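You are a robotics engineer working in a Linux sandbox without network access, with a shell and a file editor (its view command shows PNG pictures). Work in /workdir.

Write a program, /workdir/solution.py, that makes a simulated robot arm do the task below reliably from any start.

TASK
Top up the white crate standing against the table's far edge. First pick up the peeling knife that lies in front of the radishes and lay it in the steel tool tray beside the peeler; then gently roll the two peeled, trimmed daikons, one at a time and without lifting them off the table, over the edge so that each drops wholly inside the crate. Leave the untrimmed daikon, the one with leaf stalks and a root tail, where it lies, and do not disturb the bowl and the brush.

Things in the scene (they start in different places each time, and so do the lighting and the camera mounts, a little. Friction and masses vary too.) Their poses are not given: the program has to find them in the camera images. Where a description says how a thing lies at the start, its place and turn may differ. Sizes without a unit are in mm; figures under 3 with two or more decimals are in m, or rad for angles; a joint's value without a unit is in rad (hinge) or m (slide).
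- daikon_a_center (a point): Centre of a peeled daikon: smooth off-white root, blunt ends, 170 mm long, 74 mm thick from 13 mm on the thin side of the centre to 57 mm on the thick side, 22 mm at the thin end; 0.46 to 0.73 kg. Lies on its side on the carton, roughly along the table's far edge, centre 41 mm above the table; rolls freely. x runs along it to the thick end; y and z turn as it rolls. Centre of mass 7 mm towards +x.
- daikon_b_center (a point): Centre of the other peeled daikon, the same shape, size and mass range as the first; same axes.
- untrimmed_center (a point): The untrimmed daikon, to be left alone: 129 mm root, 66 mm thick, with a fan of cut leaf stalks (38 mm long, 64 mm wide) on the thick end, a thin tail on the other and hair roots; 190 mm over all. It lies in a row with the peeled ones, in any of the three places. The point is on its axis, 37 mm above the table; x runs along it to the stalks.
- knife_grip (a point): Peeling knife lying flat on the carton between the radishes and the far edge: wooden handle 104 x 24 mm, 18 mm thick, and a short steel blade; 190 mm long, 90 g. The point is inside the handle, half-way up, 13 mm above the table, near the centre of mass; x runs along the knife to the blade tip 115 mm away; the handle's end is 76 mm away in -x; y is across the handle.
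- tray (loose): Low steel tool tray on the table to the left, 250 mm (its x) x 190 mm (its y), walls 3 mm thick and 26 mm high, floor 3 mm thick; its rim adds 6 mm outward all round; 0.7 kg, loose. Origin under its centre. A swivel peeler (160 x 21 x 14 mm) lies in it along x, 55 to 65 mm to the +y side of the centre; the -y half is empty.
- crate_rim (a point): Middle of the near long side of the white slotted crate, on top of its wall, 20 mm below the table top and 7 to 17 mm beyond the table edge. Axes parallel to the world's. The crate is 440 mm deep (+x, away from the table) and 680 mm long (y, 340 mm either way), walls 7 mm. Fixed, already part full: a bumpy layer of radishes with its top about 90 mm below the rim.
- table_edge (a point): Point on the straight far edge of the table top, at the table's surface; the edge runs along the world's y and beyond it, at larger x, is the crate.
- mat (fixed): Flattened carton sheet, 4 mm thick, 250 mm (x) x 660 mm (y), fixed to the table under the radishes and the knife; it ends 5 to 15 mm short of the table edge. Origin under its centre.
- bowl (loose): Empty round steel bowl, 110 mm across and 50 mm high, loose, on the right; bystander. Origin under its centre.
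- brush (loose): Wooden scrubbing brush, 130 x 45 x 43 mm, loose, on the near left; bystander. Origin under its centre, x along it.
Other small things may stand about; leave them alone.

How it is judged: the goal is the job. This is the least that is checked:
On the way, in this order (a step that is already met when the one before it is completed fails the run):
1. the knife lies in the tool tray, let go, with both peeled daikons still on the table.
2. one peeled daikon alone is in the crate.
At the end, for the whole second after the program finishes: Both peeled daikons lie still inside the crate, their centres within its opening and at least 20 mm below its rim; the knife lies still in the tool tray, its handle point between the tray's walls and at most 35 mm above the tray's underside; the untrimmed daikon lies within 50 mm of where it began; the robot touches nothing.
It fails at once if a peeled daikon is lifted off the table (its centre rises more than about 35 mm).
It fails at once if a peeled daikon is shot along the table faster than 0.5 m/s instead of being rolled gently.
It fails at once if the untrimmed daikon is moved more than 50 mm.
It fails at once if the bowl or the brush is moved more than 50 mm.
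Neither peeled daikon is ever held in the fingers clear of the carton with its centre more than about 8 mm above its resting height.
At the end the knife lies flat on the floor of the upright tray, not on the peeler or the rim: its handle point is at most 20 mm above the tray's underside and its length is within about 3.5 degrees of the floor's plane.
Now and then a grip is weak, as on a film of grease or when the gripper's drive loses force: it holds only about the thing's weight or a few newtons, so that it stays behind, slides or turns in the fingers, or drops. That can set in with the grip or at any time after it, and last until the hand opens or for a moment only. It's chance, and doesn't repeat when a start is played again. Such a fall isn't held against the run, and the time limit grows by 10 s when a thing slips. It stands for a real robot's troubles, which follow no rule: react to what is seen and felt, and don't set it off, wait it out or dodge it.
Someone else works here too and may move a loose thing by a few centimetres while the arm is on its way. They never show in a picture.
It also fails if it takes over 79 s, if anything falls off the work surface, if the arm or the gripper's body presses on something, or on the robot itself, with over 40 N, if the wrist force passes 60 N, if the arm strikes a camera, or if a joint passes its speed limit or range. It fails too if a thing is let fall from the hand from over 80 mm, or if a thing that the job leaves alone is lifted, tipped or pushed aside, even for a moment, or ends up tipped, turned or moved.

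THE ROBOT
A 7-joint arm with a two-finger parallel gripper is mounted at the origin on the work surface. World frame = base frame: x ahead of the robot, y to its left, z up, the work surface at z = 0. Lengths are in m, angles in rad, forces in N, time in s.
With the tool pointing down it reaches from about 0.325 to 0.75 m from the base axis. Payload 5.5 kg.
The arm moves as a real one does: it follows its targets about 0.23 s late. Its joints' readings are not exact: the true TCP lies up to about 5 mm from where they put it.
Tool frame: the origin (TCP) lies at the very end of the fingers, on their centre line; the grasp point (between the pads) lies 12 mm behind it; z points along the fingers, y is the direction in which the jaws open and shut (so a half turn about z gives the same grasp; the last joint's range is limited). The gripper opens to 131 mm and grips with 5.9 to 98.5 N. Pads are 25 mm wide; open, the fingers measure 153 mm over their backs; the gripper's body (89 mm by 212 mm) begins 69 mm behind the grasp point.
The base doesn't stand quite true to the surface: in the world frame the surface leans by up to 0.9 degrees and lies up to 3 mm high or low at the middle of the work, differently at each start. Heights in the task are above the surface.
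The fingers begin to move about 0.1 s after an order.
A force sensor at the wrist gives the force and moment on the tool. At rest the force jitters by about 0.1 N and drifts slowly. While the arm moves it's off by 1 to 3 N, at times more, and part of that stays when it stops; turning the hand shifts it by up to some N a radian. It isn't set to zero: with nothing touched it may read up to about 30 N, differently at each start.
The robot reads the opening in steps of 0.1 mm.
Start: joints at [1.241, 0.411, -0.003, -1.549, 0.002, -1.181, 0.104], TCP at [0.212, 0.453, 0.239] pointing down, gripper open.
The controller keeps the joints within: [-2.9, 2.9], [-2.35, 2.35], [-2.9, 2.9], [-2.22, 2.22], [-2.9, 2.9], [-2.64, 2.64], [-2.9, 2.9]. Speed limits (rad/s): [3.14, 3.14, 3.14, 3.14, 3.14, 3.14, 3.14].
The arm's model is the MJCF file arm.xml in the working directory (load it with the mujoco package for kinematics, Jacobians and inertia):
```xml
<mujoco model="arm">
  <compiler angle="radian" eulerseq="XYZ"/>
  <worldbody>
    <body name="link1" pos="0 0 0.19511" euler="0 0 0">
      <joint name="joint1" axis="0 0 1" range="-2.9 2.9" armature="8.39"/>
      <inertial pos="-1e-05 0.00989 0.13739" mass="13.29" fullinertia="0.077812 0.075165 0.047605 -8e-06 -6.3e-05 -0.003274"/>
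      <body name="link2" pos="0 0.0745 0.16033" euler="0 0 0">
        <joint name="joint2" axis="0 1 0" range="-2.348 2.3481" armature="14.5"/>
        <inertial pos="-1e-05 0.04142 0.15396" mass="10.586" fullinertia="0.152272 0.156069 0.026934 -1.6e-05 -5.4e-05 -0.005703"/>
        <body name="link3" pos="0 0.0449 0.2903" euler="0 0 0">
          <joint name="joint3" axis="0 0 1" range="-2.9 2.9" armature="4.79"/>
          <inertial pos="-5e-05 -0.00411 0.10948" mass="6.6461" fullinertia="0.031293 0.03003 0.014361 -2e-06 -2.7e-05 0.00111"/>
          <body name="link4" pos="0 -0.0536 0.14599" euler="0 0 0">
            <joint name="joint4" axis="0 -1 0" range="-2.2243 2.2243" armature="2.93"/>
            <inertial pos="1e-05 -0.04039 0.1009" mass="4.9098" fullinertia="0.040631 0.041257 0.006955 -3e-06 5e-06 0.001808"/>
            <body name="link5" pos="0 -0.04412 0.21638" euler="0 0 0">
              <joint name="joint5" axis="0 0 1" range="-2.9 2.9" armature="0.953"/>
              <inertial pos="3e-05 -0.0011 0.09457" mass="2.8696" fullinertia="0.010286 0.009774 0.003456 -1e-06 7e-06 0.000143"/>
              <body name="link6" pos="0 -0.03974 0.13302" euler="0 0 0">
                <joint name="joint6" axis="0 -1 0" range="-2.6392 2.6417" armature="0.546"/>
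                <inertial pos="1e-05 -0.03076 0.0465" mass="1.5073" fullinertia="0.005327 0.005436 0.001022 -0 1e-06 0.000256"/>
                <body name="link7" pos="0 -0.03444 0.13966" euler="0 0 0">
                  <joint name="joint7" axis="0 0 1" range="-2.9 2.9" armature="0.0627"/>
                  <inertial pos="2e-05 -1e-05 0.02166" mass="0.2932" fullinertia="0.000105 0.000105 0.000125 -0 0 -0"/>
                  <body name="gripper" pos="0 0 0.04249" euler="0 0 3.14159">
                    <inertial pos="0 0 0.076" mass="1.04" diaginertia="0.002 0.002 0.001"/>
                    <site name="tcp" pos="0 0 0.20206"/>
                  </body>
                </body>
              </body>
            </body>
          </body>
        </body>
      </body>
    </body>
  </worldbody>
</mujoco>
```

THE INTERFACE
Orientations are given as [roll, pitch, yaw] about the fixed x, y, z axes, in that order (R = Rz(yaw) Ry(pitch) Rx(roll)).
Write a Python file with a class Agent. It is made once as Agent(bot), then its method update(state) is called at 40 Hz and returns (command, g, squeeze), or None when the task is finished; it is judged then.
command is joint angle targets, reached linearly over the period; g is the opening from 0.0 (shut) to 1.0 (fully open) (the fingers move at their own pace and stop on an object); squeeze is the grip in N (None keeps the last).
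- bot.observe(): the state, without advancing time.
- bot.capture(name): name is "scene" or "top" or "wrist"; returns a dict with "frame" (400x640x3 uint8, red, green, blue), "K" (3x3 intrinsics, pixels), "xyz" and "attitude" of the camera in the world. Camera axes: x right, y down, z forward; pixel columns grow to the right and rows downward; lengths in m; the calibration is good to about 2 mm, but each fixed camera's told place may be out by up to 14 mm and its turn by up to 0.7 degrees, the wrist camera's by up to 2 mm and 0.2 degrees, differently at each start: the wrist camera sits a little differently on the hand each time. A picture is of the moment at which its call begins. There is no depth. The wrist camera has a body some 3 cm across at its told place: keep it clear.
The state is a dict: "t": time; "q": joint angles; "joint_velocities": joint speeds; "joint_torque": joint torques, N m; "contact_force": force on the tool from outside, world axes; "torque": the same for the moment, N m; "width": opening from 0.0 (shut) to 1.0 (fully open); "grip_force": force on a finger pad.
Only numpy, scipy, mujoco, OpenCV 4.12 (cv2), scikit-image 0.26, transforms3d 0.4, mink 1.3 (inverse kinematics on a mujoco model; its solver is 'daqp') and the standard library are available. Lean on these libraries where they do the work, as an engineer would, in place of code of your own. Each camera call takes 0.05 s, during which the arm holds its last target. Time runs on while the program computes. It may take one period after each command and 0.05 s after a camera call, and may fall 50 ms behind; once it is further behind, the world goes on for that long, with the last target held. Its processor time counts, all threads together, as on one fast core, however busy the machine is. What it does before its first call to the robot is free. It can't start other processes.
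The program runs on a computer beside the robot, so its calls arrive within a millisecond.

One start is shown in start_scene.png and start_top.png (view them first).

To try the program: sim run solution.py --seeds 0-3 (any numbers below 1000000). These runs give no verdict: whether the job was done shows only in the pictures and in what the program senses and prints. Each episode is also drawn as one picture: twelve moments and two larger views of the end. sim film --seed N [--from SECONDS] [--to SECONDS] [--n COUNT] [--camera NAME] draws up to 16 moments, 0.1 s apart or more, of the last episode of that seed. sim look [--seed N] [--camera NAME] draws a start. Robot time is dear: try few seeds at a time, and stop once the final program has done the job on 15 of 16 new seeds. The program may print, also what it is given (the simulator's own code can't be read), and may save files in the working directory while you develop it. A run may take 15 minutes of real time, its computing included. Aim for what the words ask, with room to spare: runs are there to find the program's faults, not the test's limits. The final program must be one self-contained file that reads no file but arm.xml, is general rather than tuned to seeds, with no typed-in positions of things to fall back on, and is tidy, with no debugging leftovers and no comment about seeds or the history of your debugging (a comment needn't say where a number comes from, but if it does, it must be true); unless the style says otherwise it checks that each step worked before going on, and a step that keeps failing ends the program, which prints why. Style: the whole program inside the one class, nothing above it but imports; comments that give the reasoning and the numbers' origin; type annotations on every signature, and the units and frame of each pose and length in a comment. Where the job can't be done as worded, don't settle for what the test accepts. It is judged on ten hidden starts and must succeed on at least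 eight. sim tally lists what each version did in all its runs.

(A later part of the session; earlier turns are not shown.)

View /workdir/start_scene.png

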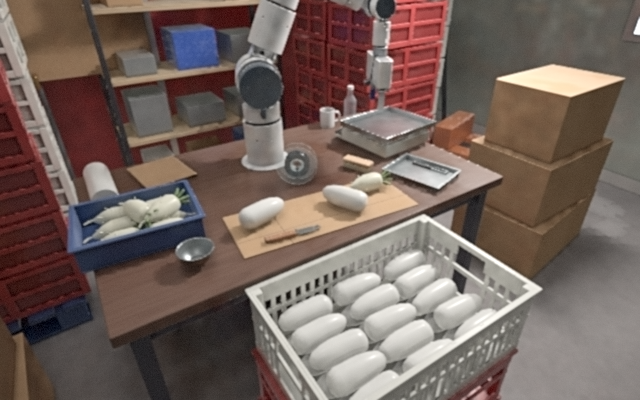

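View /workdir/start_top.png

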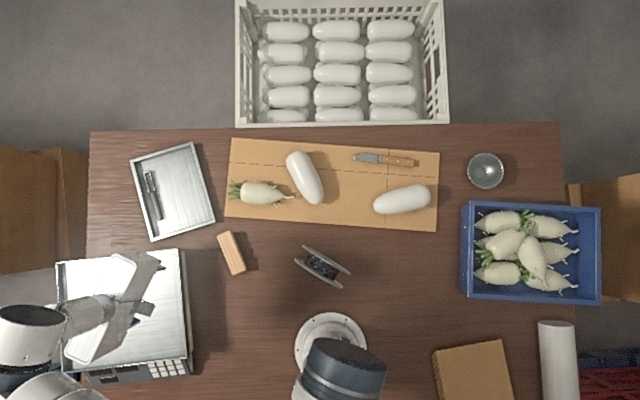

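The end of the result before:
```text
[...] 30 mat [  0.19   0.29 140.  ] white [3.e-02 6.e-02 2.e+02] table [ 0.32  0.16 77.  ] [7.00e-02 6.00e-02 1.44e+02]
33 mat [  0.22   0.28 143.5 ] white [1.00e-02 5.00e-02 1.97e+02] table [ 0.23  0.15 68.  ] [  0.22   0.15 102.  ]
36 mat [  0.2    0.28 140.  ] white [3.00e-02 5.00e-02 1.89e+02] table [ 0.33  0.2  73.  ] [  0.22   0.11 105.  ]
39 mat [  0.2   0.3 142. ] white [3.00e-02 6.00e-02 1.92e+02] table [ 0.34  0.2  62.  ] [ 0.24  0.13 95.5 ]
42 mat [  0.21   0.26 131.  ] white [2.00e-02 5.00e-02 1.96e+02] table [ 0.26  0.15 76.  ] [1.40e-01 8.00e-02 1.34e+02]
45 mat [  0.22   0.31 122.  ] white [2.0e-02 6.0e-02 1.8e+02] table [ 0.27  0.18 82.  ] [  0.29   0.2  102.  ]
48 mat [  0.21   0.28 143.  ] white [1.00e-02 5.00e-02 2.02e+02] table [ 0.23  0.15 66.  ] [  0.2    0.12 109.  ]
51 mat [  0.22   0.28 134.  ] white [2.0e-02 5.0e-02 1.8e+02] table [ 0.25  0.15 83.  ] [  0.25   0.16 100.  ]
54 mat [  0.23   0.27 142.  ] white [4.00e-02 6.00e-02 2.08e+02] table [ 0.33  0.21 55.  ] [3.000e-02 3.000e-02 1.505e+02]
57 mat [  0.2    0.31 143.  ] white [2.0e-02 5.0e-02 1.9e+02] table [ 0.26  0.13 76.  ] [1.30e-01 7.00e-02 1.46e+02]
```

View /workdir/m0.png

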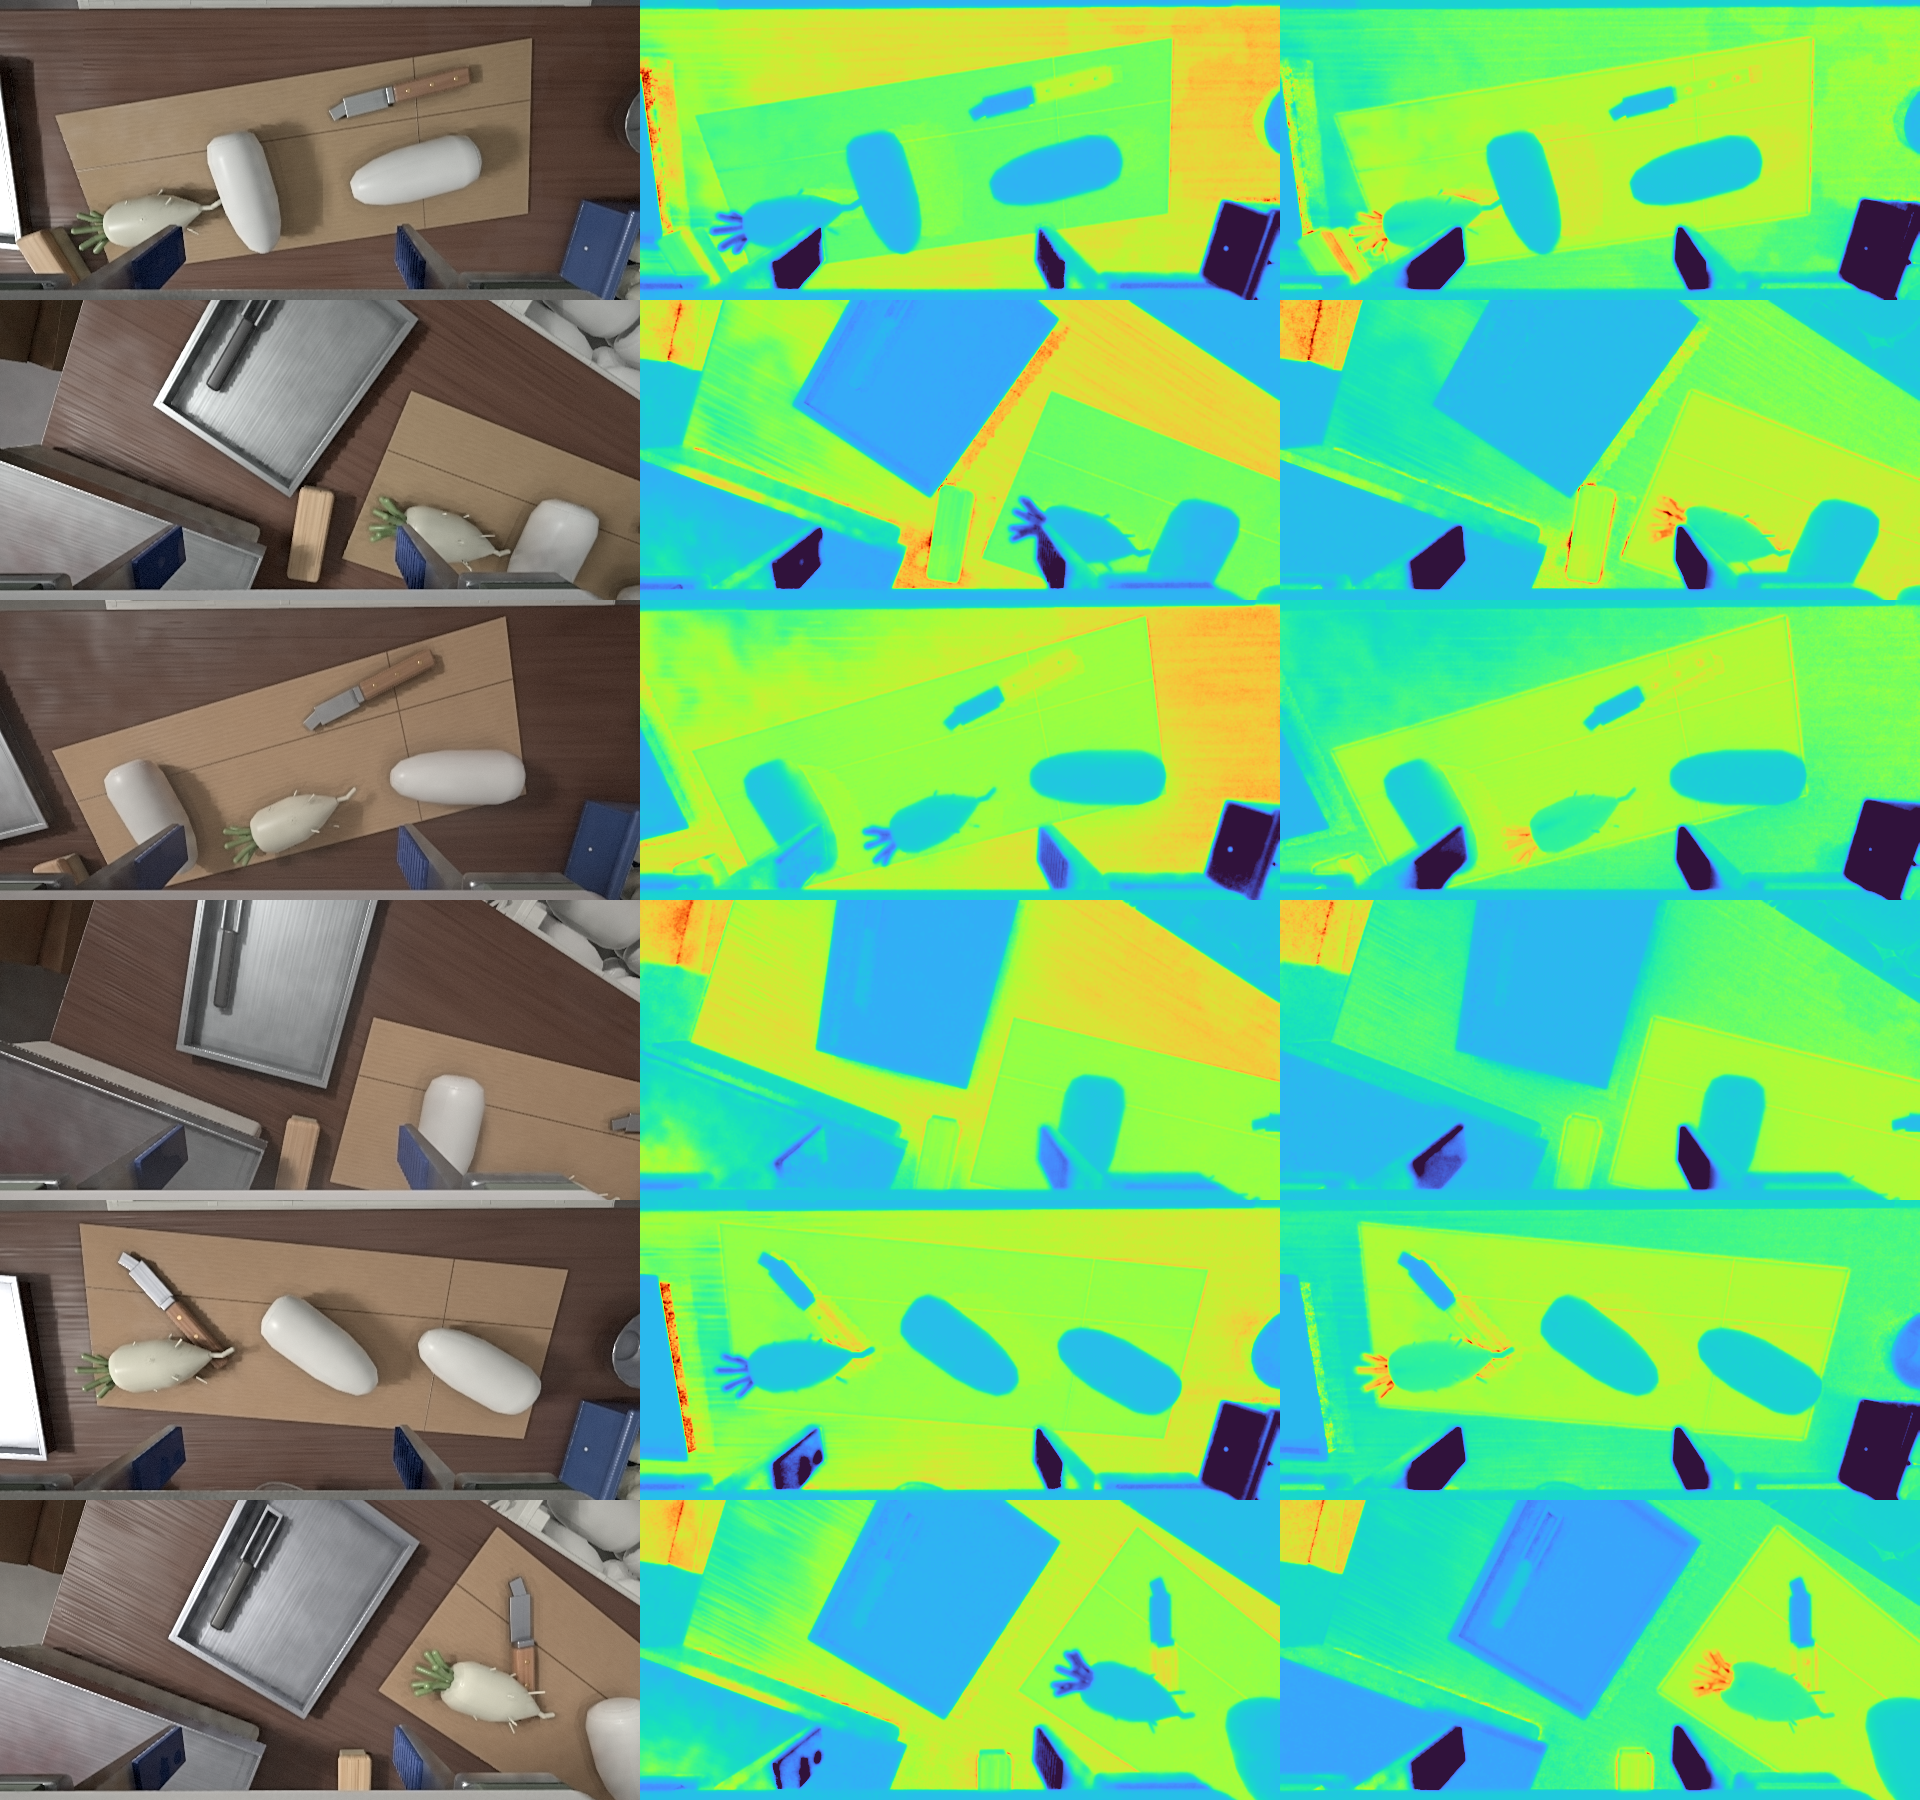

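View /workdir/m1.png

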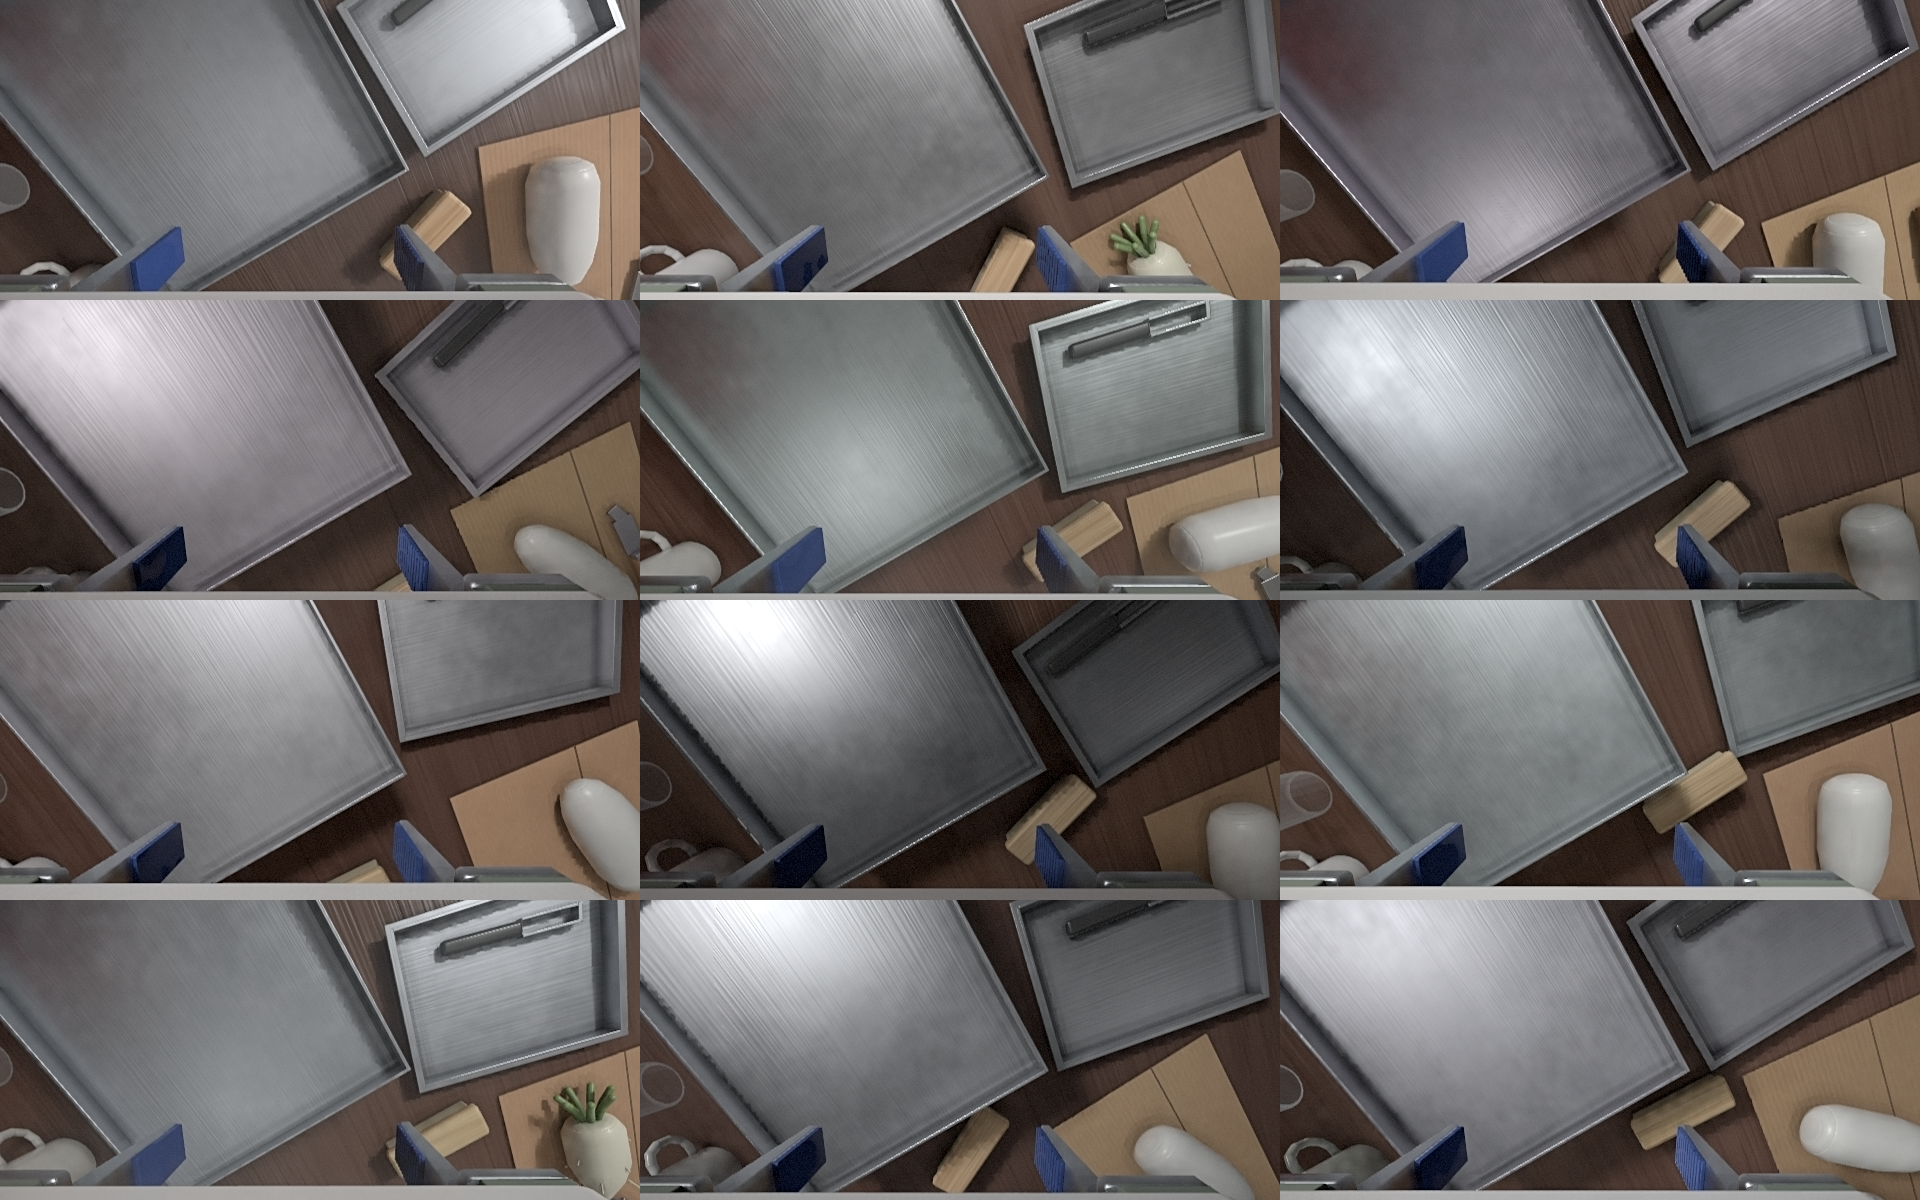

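```bash
cd /workdir; mkdir -p dev/old; mv dev/d_*.pkl dev/old/; cat dev/base.py > dev/probe2.py; cat >> dev/probe2.py <<'E'
class Agent(Base):
    def run(s):
        s.g=.25
        yield from s.move([.57,.13,.15,0],1.8); yield from s.move([.56,.13,.025,0],.8);yield from s.wait(.6)
        f0=np.array(s.st['contact_force'])
        while s.st['contact_force'][2]-f0[2]<4 and s.pose[2]>-.02:
            s.cmd(s.pose-[0,0,.015/40,0]);yield
        p=s.fk(s.st['q']);print('touch',p,s.pose)
        s.cmd(np.r_[s.pose[:2],p[2]+.002,0]);yield from s.wait(.6)
        yield from s.move([.56,.13,.15,0],.7)
        yield from s.move([.405,-.218,.15,0],1.4);yield from s.wait(.4);s.snap('wrist')
        yield from s.move([.405,-.218,.025,0],.9);yield from s.wait(.5);s.snap('wrist')
        for i in range(50): s.cmd(s.pose+[.001,0,0,0]);yield
        for i in range(3):
            yield from s.wait(.3);s.snap('wrist')
        for i in range(4):
            for i in range(36): s.cmd(s.pose+[.00125,0,0,0]);yield
            s.snap('wrist')
        yield from s.wait(1)
E
sim run dev/probe2.py --seeds 9; python -c "
import cv2,numpy as np,glob,pickle
np.set_printoptions(precision=4,suppress=True,linewidth=200)
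P,L=pickle.load(open(sorted(glob.glob('dev/d_*.pkl'))[-1],'rb'))
ims=[p['frame'][...,::-1] for p in P]
cv2.imwrite('m0.png',np.vstack([np.hstack(ims[i*3:i*3+3]) for i in range(3)]))
L[:,9:12]-=L[120,9:12]
print(L[(L[:,0]>3.8)&(L[:,0]<5.6)][::2,[0,3,7,9,10,11]])
print(L[L[:,0]>8.5][::4,[0,1,5,7,9,10,11]])
"
```

View /workdir/m0.png

```text
seed 9: ran (18.02 s)
  peaks (forces smoothed over 0.04 s; joint_speed as a share of its limit): {'wrist_N': 16.93, 'joint_speed': 0.31}
  printed:
    touch [0.56   0.1301 0.0011 0.0001] [ 0.56    0.13   -0.0024  0.    ]
seed 9 drawn, picture: /workdir/pics/film_5_9.png
1 run
[[ 3.825   0.0156  0.0189  0.0769 -0.1683 -0.4664]
 [ 3.875   0.0149  0.0181  0.1073 -0.5009 -0.0238]
 [ 3.925   0.0141  0.0174 -0.0475 -0.2422  0.0132]
 [ 3.975   0.0134  0.0167  0.03   -0.2552  0.1598]
 [ 4.025   0.0126  0.0159 -0.0538  0.6861  0.1363]
 [ 4.075   0.0119  0.0152  0.2012  0.4181 -0.1024]
 [ 4.125   0.0111  0.0144  0.0718  0.1584 -0.2987]
 [ 4.175   0.0104  0.0137 -0.2731  0.0557 -0.0542]
 [ 4.225   0.0096  0.0129 -0.1516  0.0115  0.0873]
 [ 4.275   0.0089  0.0122 -0.2044  0.1783  0.0593]
 [ 4.325   0.0081  0.0114 -0.2891  0.2403  0.5515]
 [ 4.375   0.0074  0.0107 -0.4012  0.2823  0.3486]
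 [ 4.425   0.0066  0.0099 -0.3574  0.3598  0.1632]
 [ 4.475   0.0059  0.0092 -0.308   0.3682 -0.0732]
 [ 4.525   0.0051  0.0084 -0.2725  0.0339  0.2881]
 [ 4.575   0.0044  0.0077 -0.0559  0.3362  0.3418]
 [ 4.625   0.0036  0.0069 -0.1235 -0.2214  0.2737]
 [ 4.675   0.0029  0.0062 -0.0649 -0.3668  0.2648]
 [ 4.725   0.0021  0.0054  0.1461 -0.5454  0.3512]
 [ 4.775   0.0014  0.0047  0.0548 -0.2578  0.265 ]
 [ 4.825   0.0006  0.0039  0.0794 -0.1427  0.0398]
 [ 4.875  -0.0001  0.0032  0.0131 -0.1555  0.3896]
 [ 4.925  -0.0009  0.0024 -0.3473 -0.0275  0.4101]
 [ 4.975  -0.0016  0.0017 -0.326  -0.2137  0.1366]
 [ 5.025  -0.0024  0.0011 -2.1665  0.9056 10.767 ]
 [ 5.075   0.0031  0.001  -3.9238  1.0794 15.1642]
 [ 5.125   0.0031  0.001  -4.0663  1.4012 16.0741]
 [ 5.175   0.0031  0.001  -4.4526  1.4097 17.5742]
 [ 5.225   0.0031  0.001  -4.0988  1.3226 16.2071]
 [ 5.275   0.0031  0.001  -4.2608  1.5779 16.7421]
 [ 5.325   0.0031  0.001  -4.2382  1.2279 16.7694]
 [ 5.375   0.0031  0.001  -4.2471  1.4489 16.6686]
 [ 5.425   0.0031  0.001  -3.7948  1.3178 16.211 ]
 [ 5.475   0.0031  0.001  -3.2667  1.7112 15.7966]
 [ 5.525   0.0031  0.001  -3.3088  1.3847 15.6447]
 [ 5.575   0.0031  0.001  -3.0537  1.5509 15.3163]]
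[[ 8.525   0.405   0.4072  0.1453 -0.5379 -0.4199  1.414 ]
 [ 8.625   0.405   0.4069  0.1322 -0.3877  0.0474  0.822 ]
 [ 8.725   0.405   0.407   0.1138 -0.3682  0.1204  0.9934]
 [ 8.825   0.405   0.4071  0.0918  0.0529 -0.2491 -0.1498]
 [ 8.925   0.405   0.4067  0.0694  0.1119  0.3248 -0.6144]
 [ 9.025   0.405   0.406   0.0504 -0.8481 -0.1164 -1.2045]
 [ 9.125   0.405   0.4054  0.0376 -0.582  -0.4341 -0.7481]
 [ 9.225   0.405   0.4054  0.031  -0.0203 -0.2188 -0.0192]
 [ 9.325   0.405   0.4058  0.0282 -0.2734  0.18   -0.6898]
 [ 9.425   0.405   0.4059  0.0269 -0.2055 -0.3457 -0.1264]
 [ 9.525   0.405   0.4057  0.0261 -0.1162 -0.432   0.0068]
 [ 9.675   0.407   0.4055  0.0254 -0.2112 -0.1229  0.3148]
 [ 9.775   0.411   0.4053  0.025  -0.1118 -0.3593  0.5153]
 [ 9.875   0.415   0.4054  0.0241 -0.6638 -0.3225 -0.0979]
 [ 9.975   0.419   0.4091  0.0244 -0.1383 -0.2719 -0.23  ]
 [10.075   0.423   0.4136  0.0246 -0.3775 -0.2377  0.0199]
 [10.175   0.427   0.4178  0.0247 -0.2584 -0.0241  0.1781]
 [10.275   0.431   0.4212  0.0247 -2.5079  0.1246  1.5232]
 [10.375   0.435   0.4254  0.0247 -1.8817 -0.2963  0.9946]
 [10.475   0.439   0.4298  0.0247 -2.4615 -0.0062  0.5252]
 [10.575   0.443   0.4339  0.0248 -2.3088  0.1366  0.6787]
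 [10.675   0.447   0.4381  0.0248 -2.2914 -0.3835  0.3209]
 [10.775   0.451   0.4421  0.0248 -2.5554 -0.3579  0.9857]
 [10.875   0.455   0.4462  0.0248 -1.9566 -0.1992  1.0337]
 [10.975   0.455   0.4502  0.0248 -2.0067 -0.2065  1.107 ]
 [11.075   0.455   0.4529  0.0248 -2.3334 -0.1914  0.6843]
 [11.175   0.455   0.4539  0.0248 -2.2291 -0.1179  1.0608]
 [11.325   0.455   0.4547  0.0249 -2.1661 -0.0756  0.849 ]
 [11.425   0.455   0.4549  0.0249 -2.2057 -0.2884  0.8584]
 [11.525   0.455   0.4551  0.0249 -2.3694 -0.2933  1.1337]
 [11.675   0.455   0.4551  0.0249 -2.3462  0.1252  0.8661]
 [11.775   0.455   0.4552  0.0249 -2.5288 -0.2576  0.9123]
 [11.875   0.455   0.4552  0.0249 -2.319  -0.0998  0.8246]
 [12.025   0.46    0.4552  0.025  -2.7249 -0.1644  1.1429]
 [12.125   0.465   0.4567  0.0251 -2.864   0.4167  0.7121]
 [12.225   0.47    0.4604  0.0251 -2.0188 -0.4722  0.5762]
 [12.325   0.475   0.4646  0.025  -2.1107 -0.201   0.6634]
 [12.425   0.48    0.4692  0.0249 -2.5628 -0.3313  1.1495]
 [12.525   0.485   0.474   0.0249 -2.3806 -0.5349  0.4452]
 [12.625   0.49    0.4789  0.0249 -2.0623  0.5907  0.4362]
 [12.725   0.495   0.4839  0.0249 -2.5624 -0.4965  0.4898]
 [12.825   0.5     0.4888  0.0249 -2.3366 -0.3292  0.6369]
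 [12.975   0.505   0.4958  0.0248 -2.1289 -0.017   0.8594]
 [13.075   0.51    0.4996  0.0249 -2.5953  0.2464  0.9252]
 [13.175   0.515   0.5043  0.025  -2.6615 -0.8269  0.7778]
 [13.275   0.52    0.5091  0.0249 -2.0561 -0.352   0.7764]
 [13.375   0.525   0.5139  0.0249 -2.5324 -0.4997  0.7557]
 [13.475   0.53    0.5189  0.0249 -2.7208  0.2017  0.6266]
 [13.575   0.535   0.5239  0.0249 -2.4346  0.1565  0.2826]
 [13.675   0.54    0.5289  0.0249 -1.9136 -0.2011  0.4639]
 [13.775   0.545   0.5338  0.0249 -2.5931 -0.0481  1.0738]
 [13.925   0.55    0.5408  0.0248 -2.2093 -0.5606  0.5665]
 [14.025   0.555   0.5446  0.0248 -3.0417 -0.1334  1.0263]
 [14.125   0.56    0.5493  0.025  -2.5441 -0.1029  1.0102]
 [14.225   0.565   0.5541  0.0249 -2.6512 -0.2238  0.8869]
 [14.325   0.57    0.559   0.0249 -2.1369 -0.1534  0.6825]
 [14.425   0.575   0.5639  0.0248 -2.2249 -0.6456  1.0206]
 [14.525   0.58    0.5689  0.0248 -2.0231 -0.0916  0.8307]
 [14.625   0.585   0.5739  0.0248 -2.2483 -0.2964  0.7238]
 [14.725   0.59    0.5789  0.0248 -2.71    0.0277  0.8296]
 [14.875   0.595   0.5859  0.0247 -2.4133 -0.1366  1.5513]
 [14.975   0.6     0.5897  0.0248 -2.334  -0.0027  0.964 ]
 [15.075   0.605   0.5944  0.0249 -2.539   0.6148  0.625 ]
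 [15.175   0.61    0.5992  0.0249 -1.751  -0.3563  1.2219]
 [15.275   0.615   0.604   0.0248 -1.9182 -0.0991  0.5542]
 [15.375   0.62    0.609   0.0248 -2.1439  0.1485  0.9726]
 [15.475   0.625   0.614   0.025  -2.0331 -0.1762  1.1906]
 [15.575   0.63    0.6195  0.025   0.2683  0.2153  0.2738]
 [15.675   0.635   0.6244  0.025   0.0305  0.2899  0.1294]
 [15.825   0.635   0.6309  0.0247  0.1661 -0.0279  0.6968]
 [15.925   0.635   0.6329  0.0245  0.0664 -0.0699 -0.1105]
 [16.025   0.635   0.6339  0.0248 -0.2397 -0.2995  0.2712]
 [16.125   0.635   0.6345  0.0251 -0.164  -0.1667  0.1248]
 [16.225   0.635   0.6348  0.0251 -0.4035 -0.1672  0.2151]
 [16.325   0.635   0.6349  0.0251 -0.5349 -0.0376  0.0234]
 [16.425   0.635   0.6349  0.0251 -0.6628 -0.2644  0.3218]
 [16.525   0.635   0.6349  0.025  -0.5711 -0.2382  0.238 ]
 [16.625   0.635   0.635   0.025  -0.3489 -0.4443  0.1209]
 [16.725   0.635   0.635   0.025  -0.5466 -0.4191 -0.0732]]
```

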